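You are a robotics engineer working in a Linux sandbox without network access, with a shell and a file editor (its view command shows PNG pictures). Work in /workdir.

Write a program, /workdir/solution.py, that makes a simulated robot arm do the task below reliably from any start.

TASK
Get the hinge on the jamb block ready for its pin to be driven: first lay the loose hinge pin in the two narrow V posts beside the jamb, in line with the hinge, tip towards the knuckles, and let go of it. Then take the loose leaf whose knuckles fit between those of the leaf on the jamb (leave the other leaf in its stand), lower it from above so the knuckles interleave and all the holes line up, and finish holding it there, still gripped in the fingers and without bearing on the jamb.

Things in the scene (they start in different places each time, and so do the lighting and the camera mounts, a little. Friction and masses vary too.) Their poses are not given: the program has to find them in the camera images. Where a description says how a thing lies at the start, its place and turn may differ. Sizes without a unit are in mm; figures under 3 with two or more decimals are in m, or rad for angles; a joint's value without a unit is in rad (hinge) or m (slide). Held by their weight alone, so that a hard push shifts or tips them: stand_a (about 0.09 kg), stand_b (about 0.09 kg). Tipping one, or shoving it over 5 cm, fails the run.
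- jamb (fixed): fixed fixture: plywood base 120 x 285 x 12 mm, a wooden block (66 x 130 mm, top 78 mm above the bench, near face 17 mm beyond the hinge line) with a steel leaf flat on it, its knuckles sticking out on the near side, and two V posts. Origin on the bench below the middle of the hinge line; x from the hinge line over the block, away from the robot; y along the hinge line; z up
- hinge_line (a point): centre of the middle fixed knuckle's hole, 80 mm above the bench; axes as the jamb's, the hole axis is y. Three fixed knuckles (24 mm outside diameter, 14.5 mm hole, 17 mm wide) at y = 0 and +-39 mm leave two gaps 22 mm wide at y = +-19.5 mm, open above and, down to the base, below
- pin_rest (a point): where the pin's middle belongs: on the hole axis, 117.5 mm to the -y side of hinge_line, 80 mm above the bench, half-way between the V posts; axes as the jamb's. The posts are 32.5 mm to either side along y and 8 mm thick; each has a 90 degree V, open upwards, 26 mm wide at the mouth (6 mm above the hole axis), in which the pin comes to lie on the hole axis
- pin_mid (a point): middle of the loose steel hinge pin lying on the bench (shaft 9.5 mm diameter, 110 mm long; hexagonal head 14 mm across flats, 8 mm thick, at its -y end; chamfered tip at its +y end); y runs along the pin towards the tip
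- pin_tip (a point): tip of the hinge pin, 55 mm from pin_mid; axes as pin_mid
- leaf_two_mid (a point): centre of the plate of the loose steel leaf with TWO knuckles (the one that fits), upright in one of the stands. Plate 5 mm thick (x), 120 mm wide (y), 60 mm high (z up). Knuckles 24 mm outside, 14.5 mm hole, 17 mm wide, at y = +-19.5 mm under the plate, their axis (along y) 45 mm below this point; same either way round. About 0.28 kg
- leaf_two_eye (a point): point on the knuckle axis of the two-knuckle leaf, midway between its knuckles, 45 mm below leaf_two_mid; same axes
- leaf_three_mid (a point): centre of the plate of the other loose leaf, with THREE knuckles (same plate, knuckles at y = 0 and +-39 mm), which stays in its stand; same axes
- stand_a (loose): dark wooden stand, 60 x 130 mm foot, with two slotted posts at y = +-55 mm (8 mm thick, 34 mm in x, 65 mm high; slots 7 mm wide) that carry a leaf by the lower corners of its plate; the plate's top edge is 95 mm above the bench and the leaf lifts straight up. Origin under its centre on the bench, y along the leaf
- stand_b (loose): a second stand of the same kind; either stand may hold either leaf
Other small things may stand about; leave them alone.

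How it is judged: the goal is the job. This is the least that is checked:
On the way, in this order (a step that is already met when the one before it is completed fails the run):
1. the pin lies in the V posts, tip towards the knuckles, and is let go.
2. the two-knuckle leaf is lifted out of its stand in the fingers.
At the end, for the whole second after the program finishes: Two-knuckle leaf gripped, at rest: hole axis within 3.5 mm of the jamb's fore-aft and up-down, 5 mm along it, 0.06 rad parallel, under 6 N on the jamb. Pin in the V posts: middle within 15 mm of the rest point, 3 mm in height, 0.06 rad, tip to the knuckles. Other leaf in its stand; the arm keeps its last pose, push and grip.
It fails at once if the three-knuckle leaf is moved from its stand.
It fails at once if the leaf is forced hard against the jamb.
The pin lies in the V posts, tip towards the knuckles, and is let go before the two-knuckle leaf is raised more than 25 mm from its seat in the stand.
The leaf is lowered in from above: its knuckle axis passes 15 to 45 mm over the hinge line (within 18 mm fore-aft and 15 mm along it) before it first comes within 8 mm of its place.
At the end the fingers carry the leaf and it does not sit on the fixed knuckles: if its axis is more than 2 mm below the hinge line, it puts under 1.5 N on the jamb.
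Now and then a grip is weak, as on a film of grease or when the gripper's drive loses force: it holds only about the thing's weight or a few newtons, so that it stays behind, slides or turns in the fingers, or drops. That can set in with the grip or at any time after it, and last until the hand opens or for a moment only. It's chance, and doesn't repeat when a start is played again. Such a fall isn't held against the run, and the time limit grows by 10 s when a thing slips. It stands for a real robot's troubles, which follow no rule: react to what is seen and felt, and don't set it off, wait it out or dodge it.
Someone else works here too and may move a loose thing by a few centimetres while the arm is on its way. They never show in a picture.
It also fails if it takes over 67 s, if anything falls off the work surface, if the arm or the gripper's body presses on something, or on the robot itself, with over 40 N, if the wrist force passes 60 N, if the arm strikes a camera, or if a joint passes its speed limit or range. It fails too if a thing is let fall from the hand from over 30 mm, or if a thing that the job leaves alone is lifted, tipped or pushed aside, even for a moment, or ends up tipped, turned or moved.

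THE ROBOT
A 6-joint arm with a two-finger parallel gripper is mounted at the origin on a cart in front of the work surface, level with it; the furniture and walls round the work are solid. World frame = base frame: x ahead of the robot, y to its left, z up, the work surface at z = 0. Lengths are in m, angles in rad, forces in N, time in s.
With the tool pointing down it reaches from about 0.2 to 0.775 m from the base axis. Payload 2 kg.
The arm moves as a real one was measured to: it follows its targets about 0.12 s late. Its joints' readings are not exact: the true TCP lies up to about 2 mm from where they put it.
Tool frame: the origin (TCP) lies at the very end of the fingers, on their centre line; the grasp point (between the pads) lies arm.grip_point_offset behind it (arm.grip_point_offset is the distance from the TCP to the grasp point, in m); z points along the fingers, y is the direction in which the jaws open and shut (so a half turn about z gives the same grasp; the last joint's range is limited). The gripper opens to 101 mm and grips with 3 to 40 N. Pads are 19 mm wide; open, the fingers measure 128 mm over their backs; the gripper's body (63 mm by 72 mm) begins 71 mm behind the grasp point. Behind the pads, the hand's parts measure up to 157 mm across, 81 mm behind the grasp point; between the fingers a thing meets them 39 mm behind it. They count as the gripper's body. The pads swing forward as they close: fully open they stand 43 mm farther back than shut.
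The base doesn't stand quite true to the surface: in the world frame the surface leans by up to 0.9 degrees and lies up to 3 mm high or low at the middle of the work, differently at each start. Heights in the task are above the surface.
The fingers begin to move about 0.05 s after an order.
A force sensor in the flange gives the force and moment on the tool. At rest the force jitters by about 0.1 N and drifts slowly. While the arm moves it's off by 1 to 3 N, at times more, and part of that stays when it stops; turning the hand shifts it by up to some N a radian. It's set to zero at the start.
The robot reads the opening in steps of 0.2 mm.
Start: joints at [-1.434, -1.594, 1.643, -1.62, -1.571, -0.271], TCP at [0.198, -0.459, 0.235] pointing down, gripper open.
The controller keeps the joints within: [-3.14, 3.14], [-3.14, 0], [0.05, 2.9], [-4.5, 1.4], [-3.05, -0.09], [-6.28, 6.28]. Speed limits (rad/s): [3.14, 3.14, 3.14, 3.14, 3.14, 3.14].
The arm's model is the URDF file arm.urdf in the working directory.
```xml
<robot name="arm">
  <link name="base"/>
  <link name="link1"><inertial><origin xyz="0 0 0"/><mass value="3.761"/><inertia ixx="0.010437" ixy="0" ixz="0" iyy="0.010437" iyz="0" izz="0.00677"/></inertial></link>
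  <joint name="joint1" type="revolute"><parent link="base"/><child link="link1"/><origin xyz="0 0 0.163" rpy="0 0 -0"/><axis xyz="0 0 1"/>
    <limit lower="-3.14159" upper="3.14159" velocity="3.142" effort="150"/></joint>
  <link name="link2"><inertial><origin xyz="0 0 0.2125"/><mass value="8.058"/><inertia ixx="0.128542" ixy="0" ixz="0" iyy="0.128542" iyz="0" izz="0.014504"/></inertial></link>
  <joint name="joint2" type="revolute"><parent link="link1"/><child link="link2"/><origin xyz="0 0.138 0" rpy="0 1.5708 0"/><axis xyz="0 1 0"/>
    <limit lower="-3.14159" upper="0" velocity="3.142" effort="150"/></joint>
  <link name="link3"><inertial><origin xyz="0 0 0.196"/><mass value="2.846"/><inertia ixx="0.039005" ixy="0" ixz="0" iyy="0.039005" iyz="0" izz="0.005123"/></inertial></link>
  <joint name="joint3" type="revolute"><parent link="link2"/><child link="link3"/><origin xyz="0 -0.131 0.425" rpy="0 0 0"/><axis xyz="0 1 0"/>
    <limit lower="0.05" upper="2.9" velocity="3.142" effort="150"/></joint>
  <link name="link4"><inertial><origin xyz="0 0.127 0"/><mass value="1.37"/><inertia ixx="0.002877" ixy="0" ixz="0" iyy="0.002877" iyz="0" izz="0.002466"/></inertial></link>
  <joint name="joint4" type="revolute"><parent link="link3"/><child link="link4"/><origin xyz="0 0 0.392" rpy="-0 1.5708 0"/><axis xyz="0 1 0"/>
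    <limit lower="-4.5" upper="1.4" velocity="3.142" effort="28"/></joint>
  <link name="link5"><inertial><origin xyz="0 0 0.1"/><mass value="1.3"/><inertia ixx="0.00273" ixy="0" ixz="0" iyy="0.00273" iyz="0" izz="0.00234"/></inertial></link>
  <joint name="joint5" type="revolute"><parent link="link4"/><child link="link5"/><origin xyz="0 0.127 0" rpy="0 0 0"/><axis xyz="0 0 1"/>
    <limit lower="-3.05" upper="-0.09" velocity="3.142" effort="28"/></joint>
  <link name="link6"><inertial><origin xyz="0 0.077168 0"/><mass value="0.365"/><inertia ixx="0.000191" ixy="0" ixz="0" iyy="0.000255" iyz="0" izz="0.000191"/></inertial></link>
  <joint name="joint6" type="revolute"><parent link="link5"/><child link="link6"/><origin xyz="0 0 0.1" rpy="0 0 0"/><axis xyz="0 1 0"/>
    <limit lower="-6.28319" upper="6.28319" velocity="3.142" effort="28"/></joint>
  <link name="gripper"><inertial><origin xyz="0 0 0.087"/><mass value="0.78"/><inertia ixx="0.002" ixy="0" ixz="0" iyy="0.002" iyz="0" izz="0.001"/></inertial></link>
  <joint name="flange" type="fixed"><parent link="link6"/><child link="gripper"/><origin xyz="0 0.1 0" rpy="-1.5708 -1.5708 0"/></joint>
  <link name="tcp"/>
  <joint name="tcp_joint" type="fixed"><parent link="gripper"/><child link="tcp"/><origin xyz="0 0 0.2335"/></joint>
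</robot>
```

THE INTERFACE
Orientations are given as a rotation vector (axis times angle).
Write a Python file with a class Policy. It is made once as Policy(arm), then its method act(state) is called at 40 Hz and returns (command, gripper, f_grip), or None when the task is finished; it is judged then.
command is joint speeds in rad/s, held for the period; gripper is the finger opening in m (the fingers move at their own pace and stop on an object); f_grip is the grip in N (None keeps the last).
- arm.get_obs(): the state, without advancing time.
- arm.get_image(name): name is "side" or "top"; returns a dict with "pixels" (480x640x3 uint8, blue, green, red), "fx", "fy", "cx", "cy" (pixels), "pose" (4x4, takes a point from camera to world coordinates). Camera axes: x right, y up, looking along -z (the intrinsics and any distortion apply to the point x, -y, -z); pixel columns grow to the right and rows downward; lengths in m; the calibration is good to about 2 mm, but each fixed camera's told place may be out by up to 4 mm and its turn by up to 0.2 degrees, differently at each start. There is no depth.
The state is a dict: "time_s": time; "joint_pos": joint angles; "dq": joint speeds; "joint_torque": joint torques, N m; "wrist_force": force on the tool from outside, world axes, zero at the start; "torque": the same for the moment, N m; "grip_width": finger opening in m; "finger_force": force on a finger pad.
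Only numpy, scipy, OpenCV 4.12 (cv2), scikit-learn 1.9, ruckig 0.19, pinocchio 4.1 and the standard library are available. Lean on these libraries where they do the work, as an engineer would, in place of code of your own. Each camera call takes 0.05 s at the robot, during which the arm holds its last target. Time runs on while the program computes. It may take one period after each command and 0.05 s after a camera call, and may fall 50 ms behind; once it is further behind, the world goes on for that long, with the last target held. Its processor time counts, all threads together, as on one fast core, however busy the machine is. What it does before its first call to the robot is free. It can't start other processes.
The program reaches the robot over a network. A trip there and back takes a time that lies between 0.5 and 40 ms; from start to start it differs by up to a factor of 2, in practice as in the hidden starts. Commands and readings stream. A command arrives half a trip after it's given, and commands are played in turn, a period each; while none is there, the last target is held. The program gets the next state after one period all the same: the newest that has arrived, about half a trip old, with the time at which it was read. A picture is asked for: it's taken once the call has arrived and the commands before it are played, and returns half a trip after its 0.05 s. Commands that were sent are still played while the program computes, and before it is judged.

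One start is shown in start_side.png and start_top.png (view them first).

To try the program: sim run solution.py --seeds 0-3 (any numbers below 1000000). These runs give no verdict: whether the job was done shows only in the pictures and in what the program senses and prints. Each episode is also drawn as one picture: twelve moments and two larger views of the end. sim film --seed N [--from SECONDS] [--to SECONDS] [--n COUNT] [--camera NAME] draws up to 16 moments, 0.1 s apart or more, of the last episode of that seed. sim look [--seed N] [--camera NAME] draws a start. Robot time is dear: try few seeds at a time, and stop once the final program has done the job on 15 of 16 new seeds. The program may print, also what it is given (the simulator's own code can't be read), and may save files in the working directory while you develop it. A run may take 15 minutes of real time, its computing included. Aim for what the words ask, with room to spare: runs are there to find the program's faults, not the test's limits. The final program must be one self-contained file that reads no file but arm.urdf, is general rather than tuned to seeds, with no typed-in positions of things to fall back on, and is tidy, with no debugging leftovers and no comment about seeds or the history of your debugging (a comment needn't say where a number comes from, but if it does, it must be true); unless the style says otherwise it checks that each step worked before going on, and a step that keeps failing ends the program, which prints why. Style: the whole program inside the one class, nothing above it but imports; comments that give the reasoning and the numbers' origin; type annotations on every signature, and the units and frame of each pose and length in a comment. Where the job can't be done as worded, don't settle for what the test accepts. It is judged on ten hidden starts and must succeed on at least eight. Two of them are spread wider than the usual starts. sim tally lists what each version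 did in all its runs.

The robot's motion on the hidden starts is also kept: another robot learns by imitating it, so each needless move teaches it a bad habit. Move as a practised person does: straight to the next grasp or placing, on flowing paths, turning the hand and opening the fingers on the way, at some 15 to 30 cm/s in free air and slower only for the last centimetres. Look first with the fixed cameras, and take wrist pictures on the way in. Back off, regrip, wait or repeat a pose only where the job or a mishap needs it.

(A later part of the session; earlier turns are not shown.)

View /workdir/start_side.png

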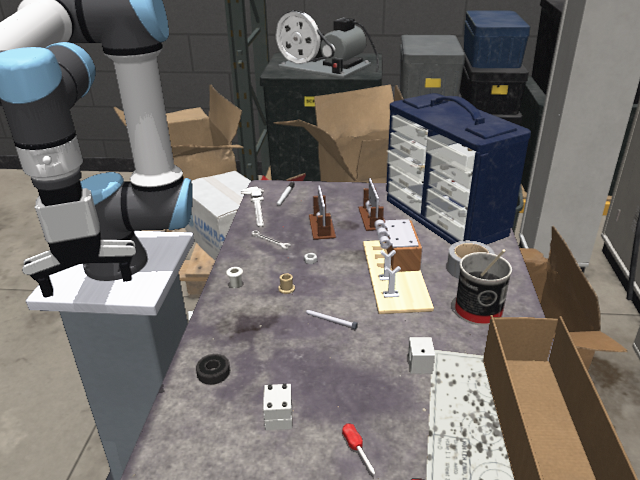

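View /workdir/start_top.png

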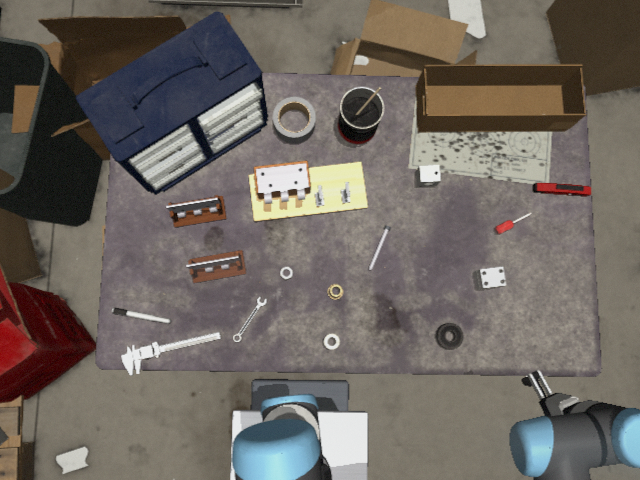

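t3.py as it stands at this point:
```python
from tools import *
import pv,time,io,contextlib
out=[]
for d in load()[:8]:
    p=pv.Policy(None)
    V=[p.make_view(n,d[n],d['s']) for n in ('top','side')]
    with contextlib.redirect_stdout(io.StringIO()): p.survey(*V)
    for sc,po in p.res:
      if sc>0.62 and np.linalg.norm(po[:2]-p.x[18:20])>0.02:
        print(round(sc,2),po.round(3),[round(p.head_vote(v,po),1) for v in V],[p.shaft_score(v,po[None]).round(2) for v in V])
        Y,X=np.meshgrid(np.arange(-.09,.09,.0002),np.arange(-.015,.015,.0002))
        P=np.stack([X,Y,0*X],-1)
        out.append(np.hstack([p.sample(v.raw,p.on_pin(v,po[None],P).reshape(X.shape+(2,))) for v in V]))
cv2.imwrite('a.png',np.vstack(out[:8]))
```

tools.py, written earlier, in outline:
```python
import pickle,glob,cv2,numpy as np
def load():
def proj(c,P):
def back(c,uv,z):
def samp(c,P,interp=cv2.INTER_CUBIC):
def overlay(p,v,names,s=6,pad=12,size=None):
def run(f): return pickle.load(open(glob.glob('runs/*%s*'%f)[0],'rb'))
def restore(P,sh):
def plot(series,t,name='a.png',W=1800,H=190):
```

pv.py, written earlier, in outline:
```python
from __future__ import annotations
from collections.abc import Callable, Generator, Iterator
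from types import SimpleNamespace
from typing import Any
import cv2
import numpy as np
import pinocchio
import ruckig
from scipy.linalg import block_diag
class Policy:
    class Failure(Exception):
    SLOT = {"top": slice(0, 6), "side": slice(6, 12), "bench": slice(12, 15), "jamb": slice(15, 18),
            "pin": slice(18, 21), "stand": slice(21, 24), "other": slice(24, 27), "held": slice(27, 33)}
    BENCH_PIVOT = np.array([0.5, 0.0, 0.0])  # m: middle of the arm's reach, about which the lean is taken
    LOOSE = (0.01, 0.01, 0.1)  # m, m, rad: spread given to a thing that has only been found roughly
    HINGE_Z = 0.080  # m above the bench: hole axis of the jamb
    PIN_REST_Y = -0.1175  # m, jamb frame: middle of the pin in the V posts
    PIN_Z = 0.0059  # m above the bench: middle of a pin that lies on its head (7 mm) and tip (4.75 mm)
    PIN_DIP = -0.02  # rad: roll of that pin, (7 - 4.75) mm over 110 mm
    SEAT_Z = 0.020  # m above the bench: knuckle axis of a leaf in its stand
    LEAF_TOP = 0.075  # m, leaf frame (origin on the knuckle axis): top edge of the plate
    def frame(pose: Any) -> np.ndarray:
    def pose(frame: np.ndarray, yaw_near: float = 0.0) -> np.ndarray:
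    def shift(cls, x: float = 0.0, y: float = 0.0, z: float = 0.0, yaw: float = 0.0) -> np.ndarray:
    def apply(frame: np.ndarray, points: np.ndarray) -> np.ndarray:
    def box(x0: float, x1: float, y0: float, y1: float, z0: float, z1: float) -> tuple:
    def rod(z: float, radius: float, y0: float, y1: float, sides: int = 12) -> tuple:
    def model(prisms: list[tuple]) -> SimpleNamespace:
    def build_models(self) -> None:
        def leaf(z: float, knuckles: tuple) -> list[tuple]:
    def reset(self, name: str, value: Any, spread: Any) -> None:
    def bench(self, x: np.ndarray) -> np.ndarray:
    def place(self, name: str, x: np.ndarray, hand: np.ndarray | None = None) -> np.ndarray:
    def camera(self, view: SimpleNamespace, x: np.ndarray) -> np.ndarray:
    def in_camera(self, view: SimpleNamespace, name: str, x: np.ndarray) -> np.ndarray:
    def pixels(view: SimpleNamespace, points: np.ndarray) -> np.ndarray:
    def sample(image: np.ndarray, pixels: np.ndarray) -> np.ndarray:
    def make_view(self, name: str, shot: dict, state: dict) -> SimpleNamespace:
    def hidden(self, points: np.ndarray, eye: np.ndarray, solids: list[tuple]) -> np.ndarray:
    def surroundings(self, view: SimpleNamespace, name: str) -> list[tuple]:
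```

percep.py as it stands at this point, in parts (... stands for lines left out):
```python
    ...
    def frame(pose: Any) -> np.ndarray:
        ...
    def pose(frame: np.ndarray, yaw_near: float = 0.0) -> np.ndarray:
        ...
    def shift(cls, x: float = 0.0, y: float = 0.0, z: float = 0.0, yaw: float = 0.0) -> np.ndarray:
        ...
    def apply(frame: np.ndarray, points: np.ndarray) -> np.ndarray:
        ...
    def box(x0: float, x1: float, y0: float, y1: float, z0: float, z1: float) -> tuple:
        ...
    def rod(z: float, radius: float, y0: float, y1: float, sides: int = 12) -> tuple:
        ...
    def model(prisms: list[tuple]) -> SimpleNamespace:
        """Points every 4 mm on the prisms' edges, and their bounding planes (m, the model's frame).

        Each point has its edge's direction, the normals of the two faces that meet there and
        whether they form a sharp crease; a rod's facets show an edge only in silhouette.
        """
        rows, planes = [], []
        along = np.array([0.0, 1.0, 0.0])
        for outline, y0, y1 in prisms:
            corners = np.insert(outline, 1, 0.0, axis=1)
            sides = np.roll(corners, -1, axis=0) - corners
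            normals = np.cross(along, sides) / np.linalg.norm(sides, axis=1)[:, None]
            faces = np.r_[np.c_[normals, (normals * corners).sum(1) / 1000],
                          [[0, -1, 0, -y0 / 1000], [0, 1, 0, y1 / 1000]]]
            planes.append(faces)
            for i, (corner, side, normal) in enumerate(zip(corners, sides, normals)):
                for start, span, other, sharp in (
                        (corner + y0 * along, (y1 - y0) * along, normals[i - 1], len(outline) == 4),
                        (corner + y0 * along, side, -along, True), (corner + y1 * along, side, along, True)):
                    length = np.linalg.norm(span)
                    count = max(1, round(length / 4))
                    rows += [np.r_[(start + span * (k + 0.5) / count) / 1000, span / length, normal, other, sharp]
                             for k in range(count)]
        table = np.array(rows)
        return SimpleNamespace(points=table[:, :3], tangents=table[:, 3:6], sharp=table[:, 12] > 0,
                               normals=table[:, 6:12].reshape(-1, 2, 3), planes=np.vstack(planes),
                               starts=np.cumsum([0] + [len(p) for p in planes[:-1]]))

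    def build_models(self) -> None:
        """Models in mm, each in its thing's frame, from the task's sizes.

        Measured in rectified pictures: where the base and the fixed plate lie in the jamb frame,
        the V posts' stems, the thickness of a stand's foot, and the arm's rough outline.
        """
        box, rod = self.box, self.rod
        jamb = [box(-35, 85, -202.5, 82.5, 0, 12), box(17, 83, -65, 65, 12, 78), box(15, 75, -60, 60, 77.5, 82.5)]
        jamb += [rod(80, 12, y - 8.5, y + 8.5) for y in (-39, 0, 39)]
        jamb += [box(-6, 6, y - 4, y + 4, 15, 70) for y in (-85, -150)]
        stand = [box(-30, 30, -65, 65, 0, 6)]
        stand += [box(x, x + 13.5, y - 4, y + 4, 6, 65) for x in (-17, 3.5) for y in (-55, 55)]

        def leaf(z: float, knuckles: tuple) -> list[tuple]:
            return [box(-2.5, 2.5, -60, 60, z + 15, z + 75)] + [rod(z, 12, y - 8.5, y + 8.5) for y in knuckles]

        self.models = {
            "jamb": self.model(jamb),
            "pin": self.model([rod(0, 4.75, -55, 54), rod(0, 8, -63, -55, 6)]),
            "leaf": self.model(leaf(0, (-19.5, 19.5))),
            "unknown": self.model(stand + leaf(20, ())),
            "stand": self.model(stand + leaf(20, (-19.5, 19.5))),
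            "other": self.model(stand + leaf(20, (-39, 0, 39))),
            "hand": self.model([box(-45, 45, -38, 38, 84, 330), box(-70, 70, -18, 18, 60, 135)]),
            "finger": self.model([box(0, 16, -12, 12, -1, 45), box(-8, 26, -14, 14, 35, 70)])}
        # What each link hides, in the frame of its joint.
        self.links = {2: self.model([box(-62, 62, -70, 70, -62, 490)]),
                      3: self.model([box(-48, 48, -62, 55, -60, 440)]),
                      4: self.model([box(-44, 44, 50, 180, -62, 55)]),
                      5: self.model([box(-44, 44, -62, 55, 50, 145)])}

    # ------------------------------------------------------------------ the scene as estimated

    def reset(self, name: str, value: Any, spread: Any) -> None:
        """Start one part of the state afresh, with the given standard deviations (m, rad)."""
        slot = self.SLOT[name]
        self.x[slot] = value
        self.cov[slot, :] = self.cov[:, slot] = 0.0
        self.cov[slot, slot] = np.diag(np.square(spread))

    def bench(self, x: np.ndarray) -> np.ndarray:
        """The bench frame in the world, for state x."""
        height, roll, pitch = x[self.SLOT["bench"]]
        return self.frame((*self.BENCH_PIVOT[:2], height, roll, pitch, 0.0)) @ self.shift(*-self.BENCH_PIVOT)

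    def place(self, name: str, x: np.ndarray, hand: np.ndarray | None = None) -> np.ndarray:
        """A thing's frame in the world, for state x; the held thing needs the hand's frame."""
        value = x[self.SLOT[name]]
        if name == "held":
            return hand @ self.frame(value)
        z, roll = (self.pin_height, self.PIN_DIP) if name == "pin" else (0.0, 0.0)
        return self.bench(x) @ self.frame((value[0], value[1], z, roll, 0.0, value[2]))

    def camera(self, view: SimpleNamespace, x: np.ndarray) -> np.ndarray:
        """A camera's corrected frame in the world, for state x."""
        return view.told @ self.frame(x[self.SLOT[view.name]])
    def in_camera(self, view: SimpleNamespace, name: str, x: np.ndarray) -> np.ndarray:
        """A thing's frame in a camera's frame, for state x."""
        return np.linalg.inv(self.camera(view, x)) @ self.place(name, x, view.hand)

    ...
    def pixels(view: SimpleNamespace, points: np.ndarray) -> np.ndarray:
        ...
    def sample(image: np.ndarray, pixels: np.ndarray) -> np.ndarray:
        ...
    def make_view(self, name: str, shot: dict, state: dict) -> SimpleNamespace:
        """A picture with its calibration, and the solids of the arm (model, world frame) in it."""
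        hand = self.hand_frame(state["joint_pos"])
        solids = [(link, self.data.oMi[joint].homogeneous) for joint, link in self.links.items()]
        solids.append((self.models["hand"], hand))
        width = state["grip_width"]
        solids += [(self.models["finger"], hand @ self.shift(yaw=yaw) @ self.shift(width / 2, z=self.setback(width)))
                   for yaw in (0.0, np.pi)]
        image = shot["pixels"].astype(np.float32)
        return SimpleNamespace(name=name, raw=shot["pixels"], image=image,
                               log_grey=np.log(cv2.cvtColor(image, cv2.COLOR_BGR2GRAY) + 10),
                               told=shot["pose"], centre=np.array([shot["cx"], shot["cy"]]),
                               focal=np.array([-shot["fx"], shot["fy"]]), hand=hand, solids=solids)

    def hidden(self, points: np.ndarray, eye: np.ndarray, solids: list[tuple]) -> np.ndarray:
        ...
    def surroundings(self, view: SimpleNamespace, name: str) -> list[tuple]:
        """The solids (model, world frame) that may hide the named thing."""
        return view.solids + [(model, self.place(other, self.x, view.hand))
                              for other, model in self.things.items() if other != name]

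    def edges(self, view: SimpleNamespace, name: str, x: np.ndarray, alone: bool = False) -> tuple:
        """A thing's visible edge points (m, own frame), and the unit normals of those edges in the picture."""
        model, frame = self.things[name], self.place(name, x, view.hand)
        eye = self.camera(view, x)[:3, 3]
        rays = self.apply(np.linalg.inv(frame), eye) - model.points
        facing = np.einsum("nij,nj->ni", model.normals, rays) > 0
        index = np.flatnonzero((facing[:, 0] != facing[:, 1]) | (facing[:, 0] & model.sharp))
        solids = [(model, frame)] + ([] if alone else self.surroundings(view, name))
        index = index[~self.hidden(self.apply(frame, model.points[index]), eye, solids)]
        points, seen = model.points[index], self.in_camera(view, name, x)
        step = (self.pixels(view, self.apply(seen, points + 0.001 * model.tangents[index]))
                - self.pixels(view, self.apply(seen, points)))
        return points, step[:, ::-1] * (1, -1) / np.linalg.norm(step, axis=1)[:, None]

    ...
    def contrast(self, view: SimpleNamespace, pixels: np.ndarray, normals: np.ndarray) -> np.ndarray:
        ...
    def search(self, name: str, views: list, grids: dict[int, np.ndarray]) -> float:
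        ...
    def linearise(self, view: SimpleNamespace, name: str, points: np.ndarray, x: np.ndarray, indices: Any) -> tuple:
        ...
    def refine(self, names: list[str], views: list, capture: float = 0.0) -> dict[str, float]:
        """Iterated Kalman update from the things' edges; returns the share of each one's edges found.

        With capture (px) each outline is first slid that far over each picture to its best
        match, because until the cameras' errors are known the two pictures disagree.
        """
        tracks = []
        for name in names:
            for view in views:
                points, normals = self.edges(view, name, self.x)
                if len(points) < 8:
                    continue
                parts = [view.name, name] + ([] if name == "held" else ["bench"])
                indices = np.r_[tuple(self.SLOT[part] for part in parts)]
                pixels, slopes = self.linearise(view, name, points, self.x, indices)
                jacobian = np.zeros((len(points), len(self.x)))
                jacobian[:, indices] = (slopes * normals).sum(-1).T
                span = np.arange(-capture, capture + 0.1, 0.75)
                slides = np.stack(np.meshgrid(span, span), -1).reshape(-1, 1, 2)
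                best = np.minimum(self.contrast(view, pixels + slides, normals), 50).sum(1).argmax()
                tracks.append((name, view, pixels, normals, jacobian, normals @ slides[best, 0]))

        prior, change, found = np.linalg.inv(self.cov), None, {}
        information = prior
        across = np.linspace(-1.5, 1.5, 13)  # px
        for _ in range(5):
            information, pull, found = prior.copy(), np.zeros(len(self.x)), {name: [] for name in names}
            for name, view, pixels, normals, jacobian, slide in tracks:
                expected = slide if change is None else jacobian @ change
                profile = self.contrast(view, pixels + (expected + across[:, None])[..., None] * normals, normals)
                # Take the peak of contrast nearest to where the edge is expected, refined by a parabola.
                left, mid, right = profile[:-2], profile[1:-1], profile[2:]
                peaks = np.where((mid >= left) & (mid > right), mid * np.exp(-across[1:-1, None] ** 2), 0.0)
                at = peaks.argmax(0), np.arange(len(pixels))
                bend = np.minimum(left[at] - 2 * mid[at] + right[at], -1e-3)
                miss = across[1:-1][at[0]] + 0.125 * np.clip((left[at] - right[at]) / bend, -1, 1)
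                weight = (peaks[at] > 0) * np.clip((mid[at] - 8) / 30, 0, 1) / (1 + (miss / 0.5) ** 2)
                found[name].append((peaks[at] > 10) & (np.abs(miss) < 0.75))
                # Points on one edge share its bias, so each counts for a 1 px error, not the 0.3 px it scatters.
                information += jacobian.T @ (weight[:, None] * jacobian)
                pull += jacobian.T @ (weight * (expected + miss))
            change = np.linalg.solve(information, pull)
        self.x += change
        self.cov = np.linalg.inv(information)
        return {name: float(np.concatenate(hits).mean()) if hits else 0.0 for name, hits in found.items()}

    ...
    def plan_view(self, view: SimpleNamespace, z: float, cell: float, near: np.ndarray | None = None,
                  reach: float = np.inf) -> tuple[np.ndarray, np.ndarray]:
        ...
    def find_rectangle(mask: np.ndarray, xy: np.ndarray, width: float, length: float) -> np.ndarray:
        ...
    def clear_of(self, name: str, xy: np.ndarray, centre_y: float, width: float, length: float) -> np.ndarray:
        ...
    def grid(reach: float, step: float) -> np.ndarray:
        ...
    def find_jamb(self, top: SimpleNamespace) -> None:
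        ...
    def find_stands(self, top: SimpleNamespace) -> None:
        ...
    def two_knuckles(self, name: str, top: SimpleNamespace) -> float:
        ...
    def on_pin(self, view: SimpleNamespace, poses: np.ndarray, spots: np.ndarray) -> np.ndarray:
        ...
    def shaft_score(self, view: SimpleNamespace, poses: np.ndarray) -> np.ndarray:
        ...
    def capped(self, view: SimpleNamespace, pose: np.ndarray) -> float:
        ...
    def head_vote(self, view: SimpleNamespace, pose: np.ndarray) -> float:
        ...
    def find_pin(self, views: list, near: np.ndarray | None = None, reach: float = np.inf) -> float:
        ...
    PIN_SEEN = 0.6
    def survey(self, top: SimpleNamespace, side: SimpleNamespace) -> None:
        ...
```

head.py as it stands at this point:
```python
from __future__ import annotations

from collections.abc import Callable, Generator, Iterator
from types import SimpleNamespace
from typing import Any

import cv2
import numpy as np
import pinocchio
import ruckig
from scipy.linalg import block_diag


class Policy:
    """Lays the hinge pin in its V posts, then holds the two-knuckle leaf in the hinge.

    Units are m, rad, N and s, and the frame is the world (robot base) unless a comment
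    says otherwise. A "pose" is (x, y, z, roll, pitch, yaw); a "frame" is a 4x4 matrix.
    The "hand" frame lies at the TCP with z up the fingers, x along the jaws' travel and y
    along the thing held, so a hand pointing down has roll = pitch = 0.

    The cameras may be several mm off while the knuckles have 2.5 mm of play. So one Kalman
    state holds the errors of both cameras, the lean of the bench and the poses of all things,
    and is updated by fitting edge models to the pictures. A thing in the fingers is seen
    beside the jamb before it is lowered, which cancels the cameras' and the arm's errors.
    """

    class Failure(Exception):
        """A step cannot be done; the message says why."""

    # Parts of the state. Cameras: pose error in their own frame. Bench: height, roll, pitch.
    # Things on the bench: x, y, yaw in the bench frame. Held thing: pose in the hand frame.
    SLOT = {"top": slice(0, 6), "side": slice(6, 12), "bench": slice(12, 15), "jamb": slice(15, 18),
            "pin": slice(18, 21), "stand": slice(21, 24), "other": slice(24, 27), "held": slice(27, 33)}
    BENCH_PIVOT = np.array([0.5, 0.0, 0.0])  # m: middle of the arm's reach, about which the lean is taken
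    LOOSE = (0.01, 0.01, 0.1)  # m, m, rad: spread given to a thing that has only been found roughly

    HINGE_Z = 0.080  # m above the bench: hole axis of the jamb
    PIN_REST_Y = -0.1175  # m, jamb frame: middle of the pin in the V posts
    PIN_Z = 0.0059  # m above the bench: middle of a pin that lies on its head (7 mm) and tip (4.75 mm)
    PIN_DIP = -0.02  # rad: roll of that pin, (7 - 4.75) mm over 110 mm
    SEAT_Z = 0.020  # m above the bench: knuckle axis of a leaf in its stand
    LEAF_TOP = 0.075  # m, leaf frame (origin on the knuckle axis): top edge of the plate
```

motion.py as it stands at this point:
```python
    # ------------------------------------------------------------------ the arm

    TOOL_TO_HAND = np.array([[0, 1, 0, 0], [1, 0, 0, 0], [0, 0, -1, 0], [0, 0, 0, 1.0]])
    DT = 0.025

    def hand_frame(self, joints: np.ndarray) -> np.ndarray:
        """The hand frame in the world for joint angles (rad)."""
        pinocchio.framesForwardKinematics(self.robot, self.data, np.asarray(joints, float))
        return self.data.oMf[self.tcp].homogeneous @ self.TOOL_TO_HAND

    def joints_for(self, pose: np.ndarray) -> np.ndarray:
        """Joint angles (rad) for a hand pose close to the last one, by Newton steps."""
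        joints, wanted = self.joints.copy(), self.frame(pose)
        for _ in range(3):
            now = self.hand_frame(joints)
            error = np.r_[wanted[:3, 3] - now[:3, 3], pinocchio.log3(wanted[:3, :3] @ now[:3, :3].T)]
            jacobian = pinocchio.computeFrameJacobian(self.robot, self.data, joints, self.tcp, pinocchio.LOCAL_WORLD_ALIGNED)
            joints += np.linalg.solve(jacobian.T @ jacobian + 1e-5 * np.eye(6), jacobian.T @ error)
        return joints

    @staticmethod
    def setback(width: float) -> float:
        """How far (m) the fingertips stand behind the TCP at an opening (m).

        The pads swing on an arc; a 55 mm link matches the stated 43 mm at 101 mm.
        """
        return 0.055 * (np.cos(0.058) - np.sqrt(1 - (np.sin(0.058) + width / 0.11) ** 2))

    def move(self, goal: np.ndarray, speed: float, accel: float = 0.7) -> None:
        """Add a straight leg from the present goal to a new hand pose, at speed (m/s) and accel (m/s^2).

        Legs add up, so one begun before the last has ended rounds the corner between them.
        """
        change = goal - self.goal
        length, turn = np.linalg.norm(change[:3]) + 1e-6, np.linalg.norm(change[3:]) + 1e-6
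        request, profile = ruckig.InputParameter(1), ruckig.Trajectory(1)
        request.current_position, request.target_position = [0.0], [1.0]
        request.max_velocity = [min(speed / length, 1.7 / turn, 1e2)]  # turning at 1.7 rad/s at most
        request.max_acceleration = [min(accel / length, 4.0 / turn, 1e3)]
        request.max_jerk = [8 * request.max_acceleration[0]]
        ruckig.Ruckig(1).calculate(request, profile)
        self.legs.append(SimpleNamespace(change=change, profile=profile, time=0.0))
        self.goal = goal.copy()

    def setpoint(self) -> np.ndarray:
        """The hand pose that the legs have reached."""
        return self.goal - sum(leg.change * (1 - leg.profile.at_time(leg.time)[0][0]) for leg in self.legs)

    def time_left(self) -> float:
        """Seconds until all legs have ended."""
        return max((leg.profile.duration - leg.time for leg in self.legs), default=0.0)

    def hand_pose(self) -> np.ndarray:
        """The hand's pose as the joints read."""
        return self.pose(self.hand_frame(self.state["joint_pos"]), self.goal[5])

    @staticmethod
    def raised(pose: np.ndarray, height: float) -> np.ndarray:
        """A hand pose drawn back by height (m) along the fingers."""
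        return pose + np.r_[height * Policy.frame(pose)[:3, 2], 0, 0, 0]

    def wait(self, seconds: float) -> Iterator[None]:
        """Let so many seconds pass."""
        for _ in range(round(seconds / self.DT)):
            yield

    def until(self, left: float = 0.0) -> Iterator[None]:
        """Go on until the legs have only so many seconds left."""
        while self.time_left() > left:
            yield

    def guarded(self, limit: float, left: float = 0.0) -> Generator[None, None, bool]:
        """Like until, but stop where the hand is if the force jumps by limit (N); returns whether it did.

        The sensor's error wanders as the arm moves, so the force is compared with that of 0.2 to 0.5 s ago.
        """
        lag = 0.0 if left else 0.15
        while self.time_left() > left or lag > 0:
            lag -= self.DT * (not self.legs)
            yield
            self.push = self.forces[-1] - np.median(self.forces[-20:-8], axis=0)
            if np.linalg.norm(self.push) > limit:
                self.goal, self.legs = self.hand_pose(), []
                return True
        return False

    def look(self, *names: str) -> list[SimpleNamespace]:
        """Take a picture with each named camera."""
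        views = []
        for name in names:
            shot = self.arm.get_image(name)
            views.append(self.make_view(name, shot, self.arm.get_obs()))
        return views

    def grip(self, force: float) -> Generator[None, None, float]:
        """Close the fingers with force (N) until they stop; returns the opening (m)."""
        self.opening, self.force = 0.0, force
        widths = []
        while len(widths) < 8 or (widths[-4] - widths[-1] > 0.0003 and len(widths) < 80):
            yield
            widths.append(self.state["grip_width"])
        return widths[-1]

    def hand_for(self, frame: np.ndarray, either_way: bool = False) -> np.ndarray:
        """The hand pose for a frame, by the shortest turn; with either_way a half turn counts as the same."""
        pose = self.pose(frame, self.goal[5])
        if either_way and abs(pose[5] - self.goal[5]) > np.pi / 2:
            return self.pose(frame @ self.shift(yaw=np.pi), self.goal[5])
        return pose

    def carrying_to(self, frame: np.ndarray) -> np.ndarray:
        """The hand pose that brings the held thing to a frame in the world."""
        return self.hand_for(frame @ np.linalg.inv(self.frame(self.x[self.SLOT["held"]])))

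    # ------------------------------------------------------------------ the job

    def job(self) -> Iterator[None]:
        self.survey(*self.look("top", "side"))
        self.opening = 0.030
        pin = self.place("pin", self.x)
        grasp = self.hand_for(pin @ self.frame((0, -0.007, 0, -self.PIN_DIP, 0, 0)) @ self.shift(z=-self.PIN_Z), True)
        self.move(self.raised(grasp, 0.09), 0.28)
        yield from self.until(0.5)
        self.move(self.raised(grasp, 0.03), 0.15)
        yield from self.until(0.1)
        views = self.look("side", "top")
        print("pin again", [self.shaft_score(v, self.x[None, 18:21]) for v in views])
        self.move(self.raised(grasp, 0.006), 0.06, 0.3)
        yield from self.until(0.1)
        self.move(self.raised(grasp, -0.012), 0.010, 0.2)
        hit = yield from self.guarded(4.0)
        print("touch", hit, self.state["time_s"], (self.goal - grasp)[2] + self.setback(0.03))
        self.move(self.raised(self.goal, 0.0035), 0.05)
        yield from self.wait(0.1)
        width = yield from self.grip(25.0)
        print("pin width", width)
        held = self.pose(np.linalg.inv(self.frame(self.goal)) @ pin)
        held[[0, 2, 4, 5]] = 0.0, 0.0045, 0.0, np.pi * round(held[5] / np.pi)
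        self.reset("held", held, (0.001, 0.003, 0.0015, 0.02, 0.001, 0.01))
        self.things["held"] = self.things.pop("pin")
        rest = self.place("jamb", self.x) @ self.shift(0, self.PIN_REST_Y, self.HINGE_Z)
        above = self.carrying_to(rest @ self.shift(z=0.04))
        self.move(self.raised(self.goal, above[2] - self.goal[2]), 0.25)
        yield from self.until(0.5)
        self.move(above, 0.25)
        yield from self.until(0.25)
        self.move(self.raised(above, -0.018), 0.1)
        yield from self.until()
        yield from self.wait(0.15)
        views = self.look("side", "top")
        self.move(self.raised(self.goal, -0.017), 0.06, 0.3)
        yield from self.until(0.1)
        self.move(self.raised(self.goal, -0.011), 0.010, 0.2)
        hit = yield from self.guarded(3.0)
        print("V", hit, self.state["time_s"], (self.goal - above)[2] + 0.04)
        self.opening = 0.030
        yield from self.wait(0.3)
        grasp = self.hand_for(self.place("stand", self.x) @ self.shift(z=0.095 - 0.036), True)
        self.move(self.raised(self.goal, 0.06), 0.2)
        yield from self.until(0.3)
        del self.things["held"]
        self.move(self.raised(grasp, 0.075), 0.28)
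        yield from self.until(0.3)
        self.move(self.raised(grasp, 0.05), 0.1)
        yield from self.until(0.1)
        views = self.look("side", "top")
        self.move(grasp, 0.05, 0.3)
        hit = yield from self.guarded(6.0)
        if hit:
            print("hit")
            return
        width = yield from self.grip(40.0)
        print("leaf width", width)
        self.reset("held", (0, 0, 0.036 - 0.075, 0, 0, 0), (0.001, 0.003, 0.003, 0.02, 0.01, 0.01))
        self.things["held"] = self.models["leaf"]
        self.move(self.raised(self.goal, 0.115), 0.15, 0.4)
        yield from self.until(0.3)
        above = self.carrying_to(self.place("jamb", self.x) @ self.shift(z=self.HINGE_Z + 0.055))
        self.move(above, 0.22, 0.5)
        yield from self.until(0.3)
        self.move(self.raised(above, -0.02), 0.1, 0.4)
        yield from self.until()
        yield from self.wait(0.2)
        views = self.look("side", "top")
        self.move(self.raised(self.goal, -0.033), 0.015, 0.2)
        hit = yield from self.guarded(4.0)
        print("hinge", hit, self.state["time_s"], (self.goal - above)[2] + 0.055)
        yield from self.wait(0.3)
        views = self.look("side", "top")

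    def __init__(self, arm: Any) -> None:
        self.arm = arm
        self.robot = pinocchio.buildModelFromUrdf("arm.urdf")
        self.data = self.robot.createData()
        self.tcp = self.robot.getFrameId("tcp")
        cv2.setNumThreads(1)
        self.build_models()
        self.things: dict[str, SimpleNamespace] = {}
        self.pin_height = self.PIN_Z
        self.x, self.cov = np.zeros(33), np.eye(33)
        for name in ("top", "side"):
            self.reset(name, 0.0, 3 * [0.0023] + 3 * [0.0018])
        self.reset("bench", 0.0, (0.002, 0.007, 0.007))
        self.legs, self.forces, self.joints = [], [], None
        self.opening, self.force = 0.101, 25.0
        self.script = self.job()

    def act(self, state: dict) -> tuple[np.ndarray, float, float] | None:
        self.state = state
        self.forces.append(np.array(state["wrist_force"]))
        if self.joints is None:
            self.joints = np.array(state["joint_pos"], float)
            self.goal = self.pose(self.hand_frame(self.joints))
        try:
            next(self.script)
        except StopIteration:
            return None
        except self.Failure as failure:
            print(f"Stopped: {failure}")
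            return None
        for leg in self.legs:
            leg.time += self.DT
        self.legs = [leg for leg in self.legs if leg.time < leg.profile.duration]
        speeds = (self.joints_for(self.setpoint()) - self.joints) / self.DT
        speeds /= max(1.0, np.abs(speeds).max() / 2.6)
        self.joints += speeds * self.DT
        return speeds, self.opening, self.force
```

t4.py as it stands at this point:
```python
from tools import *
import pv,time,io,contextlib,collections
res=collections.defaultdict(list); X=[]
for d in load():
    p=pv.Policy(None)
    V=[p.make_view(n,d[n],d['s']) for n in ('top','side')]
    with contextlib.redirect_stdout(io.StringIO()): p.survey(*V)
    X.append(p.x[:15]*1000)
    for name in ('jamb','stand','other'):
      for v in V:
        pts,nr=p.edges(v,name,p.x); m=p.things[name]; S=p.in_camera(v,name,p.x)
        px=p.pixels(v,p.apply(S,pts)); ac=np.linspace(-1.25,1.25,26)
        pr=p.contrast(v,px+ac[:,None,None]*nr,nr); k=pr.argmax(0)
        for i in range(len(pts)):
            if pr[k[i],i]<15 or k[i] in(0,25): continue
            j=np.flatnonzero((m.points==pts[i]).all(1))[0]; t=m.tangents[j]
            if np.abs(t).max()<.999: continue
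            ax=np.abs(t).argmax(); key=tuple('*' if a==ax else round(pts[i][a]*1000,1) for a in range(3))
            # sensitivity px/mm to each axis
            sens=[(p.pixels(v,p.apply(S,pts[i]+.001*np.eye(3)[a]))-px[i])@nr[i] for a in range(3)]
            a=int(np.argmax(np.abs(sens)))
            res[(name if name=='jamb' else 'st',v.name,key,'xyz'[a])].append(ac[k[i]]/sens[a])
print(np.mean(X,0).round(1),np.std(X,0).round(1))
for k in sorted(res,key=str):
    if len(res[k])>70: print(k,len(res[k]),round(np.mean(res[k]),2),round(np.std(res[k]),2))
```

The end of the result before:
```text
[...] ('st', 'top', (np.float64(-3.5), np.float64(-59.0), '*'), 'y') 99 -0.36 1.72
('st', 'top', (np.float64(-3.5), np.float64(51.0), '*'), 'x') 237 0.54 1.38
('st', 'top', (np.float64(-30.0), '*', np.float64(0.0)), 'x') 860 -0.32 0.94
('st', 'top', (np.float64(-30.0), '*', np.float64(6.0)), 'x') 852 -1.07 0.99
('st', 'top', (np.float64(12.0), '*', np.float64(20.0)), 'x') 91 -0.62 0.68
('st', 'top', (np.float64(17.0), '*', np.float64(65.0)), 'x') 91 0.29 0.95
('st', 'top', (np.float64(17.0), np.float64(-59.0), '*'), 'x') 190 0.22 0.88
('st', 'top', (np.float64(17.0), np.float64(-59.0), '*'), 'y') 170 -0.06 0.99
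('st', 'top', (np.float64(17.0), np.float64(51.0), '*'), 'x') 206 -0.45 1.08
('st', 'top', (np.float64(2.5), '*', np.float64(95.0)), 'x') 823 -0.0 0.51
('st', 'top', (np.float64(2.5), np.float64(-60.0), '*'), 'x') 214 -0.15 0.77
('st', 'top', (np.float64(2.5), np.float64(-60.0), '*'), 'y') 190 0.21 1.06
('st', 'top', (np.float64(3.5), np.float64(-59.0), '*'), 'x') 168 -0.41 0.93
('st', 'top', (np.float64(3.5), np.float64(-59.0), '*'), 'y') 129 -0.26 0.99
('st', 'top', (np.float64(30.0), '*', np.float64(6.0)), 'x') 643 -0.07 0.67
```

```bash
cd /workdir; python - <<'E'
s=open('percep.py').read()
a=s.index('    def build_models'); b=s.index('        # What each link hides')
s=s[:a]+'''    def build_models(self) -> None:
        """Models in mm, each in its thing's frame, from the task's sizes.

        Measured in the pictures: where the base and the fixed plate lie in the jamb frame, the
        V posts' stems, the thickness of a stand's foot, the arm's rough outline, and the 0.5 to
        1 mm by which bevels draw in the wooden parts' edges.
        """
        box, rod = self.box, self.rod
        jamb = [box(-34.5, 84, -201.8, 81.8, 0, 11.7), box(17.3, 82.2, -64.7, 64.7, 12, 78),
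                box(15, 75, -60, 60, 77.5, 82.5)]
        jamb += [rod(80, 12, y - 8.5, y + 8.5) for y in (-39, 0, 39)]
        jamb += [box(-7, 7, y - 4, y + 4, 15, 70) for y in (-85, -150)]
        stand = [box(-30, 30, -65, 65, 0, 6)]
        stand += [box(x, x + 13.5, y - 4, y + 4, 6, 65) for x in (-17, 3.5) for y in (-55, 55)]

        def leaf(z: float, knuckles: tuple) -> list[tuple]:
            return [box(-2.5, 2.5, -60, 60, z + 15, z + 75)] + [rod(z, 12, y - 8.5, y + 8.5) for y in knuckles]

        self.models = {
            "jamb": self.model(jamb),
            "pin": self.model([rod(0, 4.75, -55, 54), rod(0, 8, -63, -55, 6)]),
            "leaf": self.model(leaf(0, (-19.5, 19.5))),
            "unknown": self.model(stand + leaf(20, ())),
            "stand": self.model(stand + leaf(20, (-19.5, 19.5))),
            "other": self.model(stand + leaf(20, (-39, 0, 39))),
            "empty": self.model(stand),
            "hand": self.model([box(-40, 40, -38, 38, 125, 330), box(-40, 40, -20, 20, 88, 125)])}
        # A faint edge beside a strong one would be matched to it, so these are not looked for:
        # the lower edges of the base and the fixed plate, and brown-on-brown creases in a stand.
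        height = self.models["jamb"].points[:, 2]
        self.models["jamb"].usable &= (height > 0.001) & ~np.isclose(height, 0.0775)
        for name in ("unknown", "stand", "other", "empty"):
            self.models[name].sharp &= np.abs(self.models[name].points[:, 0]) < 0.003
'''+s[b:]
s=s.replace("sharp=table[:, 12] > 0,","sharp=table[:, 12] > 0,\n                               usable=np.ones(len(table), bool),")
s=s.replace("np.flatnonzero((facing[:, 0] != facing[:, 1]) | (facing[:, 0] & model.sharp))","np.flatnonzero(model.usable & ((facing[:, 0] != facing[:, 1]) | (facing[:, 0] & model.sharp)))")
s=s.replace('''    # ------------------------------------------------------------------ the scene as estimated
''','''    def finger_model(self, width: float) -> SimpleNamespace:
        """The fingers at an opening (m), in the hand frame; sizes (mm) as measured in the side pictures."""
        gap, tip = 500 * width, 1000 * self.setback(width)
        model = self.model([self.box(x, x + 13, -9.5, 9.5, tip, tip + 36) for x in (gap, -gap - 13)]
                           + [self.box(x, x + 21, -10, 10, tip + 36, 88) for x in (gap + 4, -gap - 25)])
        model.sharp[:] = False  # they are black all over, so only their outline shows
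        model.usable &= model.points[:, 2] < (tip + 26) / 1000  # the links above only hide things
        return model

    # ------------------------------------------------------------------ the scene as estimated
''')
s=s.replace('''    def place(self, name: str, x: np.ndarray, hand: np.ndarray | None = None) -> np.ndarray:
        """A thing's frame in the world, for state x; the held thing needs the hand's frame."""
        value = x[self.SLOT[name]]
        if name == "held":
            return hand @ self.frame(value)
''','''    def place(self, name: str, x: np.ndarray, joints: np.ndarray | None = None) -> np.ndarray:
        """A thing's frame in the world, for state x; the fingers and the held thing need joint readings (rad)."""
        value = x[self.SLOT[name]]
        if name == "fingers":
            return self.hand_frame(joints + value)
        if name == "held":
            return self.place("fingers", x, joints) @ self.frame(value)
''')
s=s.replace("view.hand)","view.joints)").replace("hand=hand, solids","joints=state[\"joint_pos\"], solids")
a=s.index('        width = state["grip_width"]'); b=s.index('        image = shot["pixels"].astype')
s=s[:a]+'        self.things["fingers"] = self.finger_model(state["grip_width"])\n'+s[b:]
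s=s.replace('''([] if name == "held" else ["bench"])''','''{"fingers": [], "held": ["fingers"]}.get(name, ["bench"])''')
s=s.replace('''log_grey=np.log(cv2.cvtColor(image, cv2.COLOR_BGR2GRAY) + 10)''','log_grey=np.log(image[..., 0] + 10)')
open('percep.py','w').write(s)
s=open('head.py').read()
s=s.replace('"held": slice(27, 33)}','"held": slice(27, 33),\n            "fingers": slice(33, 39)}')
open('head.py','w').write(s)
s=open('motion.py').read()
s=s.replace("np.zeros(33), np.eye(33)","np.zeros(39), np.eye(39)\n        self.reset('fingers',0.0,6*[0.001])")
open('motion.py','w').write(s)
E
cat head.py percep.py motion.py > pv.py; sed -i 's/round(pts\[i\]\[a\]\*1000,1)/float(round(pts[i][a]*1000,1))/; s/>70/>200/' t4.py; python t4.py; python t3.py
cat > t5.py <<'E'
from tools import *
import pv,io,contextlib,sys
out=[]
for f in sys.argv[1:]:
  R=run(f); row=[]
  p=pv.Policy(None); V=[p.make_view(s['name'],s['shot'],s['state']) for s in R['shots'][:2]]
  p.survey(*V); x,c=p.x.copy(),p.cov.copy(); print((x[:27]-R['shots'][2]['x'][:27]).round(4)[12:])
  for sh in R['shots'][2:10:2]:
    p.x,p.cov=x.copy(),c.copy()
    v=p.make_view(sh['name'],sh['shot'],sh['state'])
    if 'held' in sh['things']: p.things['held']=p.models[sh['things']['held']]; p.x[27:33]=sh['x'][27:33]
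    else: p.things.pop('held',0)
    r=p.refine(['fingers'],[v],capture=3)
    print(r)
    row.append(overlay(p,v,['fingers'],s=8,size=(56,70)))
  out+= [np.hstack(row)]
cv2.imwrite('b.png',np.vstack(out))
E
python t5.py 1307 1308
```

View /workdir/b.png

```text
[ 0.5  0.3  0.2  0.1 -0.1  0.9 -0.2 -0.  -0.6 -0.3 -0.7 -0.3  0.1  3.1
  1.9] [0.6 1.  1.1 0.9 0.6 1.4 1.  1.1 1.2 0.8 1.3 0.8 0.9 5.8 7.6]
('jamb', 'side', ('*', -201.8, 11.7), 'z') 397 -0.88 0.78
('jamb', 'side', ('*', -60.0, 82.5), 'z') 209 -0.5 0.84
('jamb', 'side', ('*', -64.7, 12.0), 'z') 206 1.38 1.27
('jamb', 'side', ('*', 60.0, 82.5), 'z') 209 0.24 0.54
('jamb', 'side', (-34.5, '*', 11.7), 'x') 914 -0.08 0.69
('jamb', 'side', (15.0, '*', 82.5), 'x') 320 -0.61 1.12
('jamb', 'side', (75.0, '*', 82.5), 'x') 420 -0.28 0.54
('jamb', 'side', (82.2, '*', 12.0), 'x') 206 -0.53 0.88
('jamb', 'side', (82.2, '*', 78.0), 'x') 438 0.16 0.56
('jamb', 'side', (84.0, '*', 11.7), 'x') 805 0.11 1.36
('jamb', 'top', ('*', -201.8, 11.7), 'y') 420 -0.04 0.49
('jamb', 'top', ('*', -60.0, 82.5), 'y') 208 -0.04 0.64
('jamb', 'top', ('*', 60.0, 82.5), 'y') 210 -0.16 0.51
('jamb', 'top', ('*', 81.8, 11.7), 'y') 420 0.25 0.55
('jamb', 'top', (-34.5, '*', 11.7), 'x') 994 -0.04 0.54
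('jamb', 'top', (15.0, '*', 82.5), 'x') 389 -0.63 1.12
('jamb', 'top', (17.3, '*', 12.0), 'x') 247 0.7 0.62
('jamb', 'top', (17.3, -64.7, '*'), 'y') 206 0.31 1.18
('jamb', 'top', (17.3, 64.7, '*'), 'y') 211 -0.84 0.98
('jamb', 'top', (75.0, '*', 82.5), 'x') 420 -0.26 0.5
('jamb', 'top', (82.2, '*', 78.0), 'x') 429 -0.45 0.57
('jamb', 'top', (84.0, '*', 11.7), 'x') 512 -0.04 0.53
('st', 'side', ('*', -65.0, 0.0), 'z') 295 0.23 1.11
('st', 'side', (-17.0, -59.0, '*'), 'x') 211 -0.03 0.81
('st', 'side', (-2.5, '*', 95.0), 'x') 612 -0.36 0.67
('st', 'side', (-2.5, -60.0, '*'), 'x') 346 -0.16 0.85
('st', 'side', (-30.0, '*', 0.0), 'x') 279 0.12 1.0
('st', 'side', (-30.0, '*', 6.0), 'x') 239 0.41 0.95
('st', 'side', (17.0, -51.0, '*'), 'x') 209 0.04 1.01
('st', 'side', (17.0, 59.0, '*'), 'x') 228 -0.26 0.72
('st', 'side', (2.5, '*', 35.0), 'x') 212 0.25 1.68
('st', 'side', (2.5, '*', 95.0), 'x') 658 0.19 0.75
('st', 'side', (2.5, -60.0, '*'), 'x') 342 0.34 0.96
('st', 'side', (30.0, '*', 0.0), 'x') 463 -0.16 1.01
('st', 'top', ('*', -65.0, 0.0), 'y') 380 0.02 0.88
('st', 'top', (-12.0, '*', 20.0), 'x') 270 0.88 0.73
('st', 'top', (-17.0, -51.0, '*'), 'x') 208 0.07 1.36
('st', 'top', (-17.0, 59.0, '*'), 'x') 322 0.19 0.78
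('st', 'top', (-2.5, '*', 35.0), 'x') 606 0.12 0.91
('st', 'top', (-2.5, '*', 95.0), 'x') 840 0.17 0.4
('st', 'top', (-3.5, 51.0, '*'), 'x') 235 0.57 1.32
('st', 'top', (-30.0, '*', 0.0), 'x') 863 -0.2 0.97
('st', 'top', (17.0, 51.0, '*'), 'x') 214 -0.42 1.17
('st', 'top', (2.5, '*', 95.0), 'x') 823 -0.14 0.52
('st', 'top', (2.5, -60.0, '*'), 'x') 202 -0.31 0.67
('st', 'top', (2.5, -60.0, '*'), 'y') 201 0.22 1.12
('st', 'top', (30.0, '*', 6.0), 'x') 645 -0.11 0.62
0.65 [ 0.314  0.248 -2.9  ] [0.2, 0.6] [array([0.6], dtype=float32), array([0.62], dtype=float32)]
[-0.78  0.78] 0.93 {'jamb': 0.85, 'stand': 0.76, 'other': 0.83, 'pin': 0.83}
[ 0.002  -0.0007  0.0012 -0.0005 -0.002   0.0001  0.0002 -0.0015 -0.0003
  0.0001 -0.0035 -0.0005 -0.0002 -0.0031 -0.0005]
{'fingers': 0.8974358974358975}
{'fingers': 0.9666666666666667}
{'fingers': 0.975}
{'fingers': 1.0}
[-0.7   0.76] 0.81 {'jamb': 0.8, 'stand': 0.85, 'other': 0.88, 'pin': 0.87}
[ 0.0028 -0.0001 -0.0011 -0.0004 -0.0045  0.002   0.0001 -0.0024 -0.0009
 -0.0002 -0.0051 -0.0001  0.0003 -0.0059  0.0015]
{'fingers': 0.75}
{'fingers': 0.9655172413793104}
{'fingers': 0.85}
{'fingers': 0.85}
```

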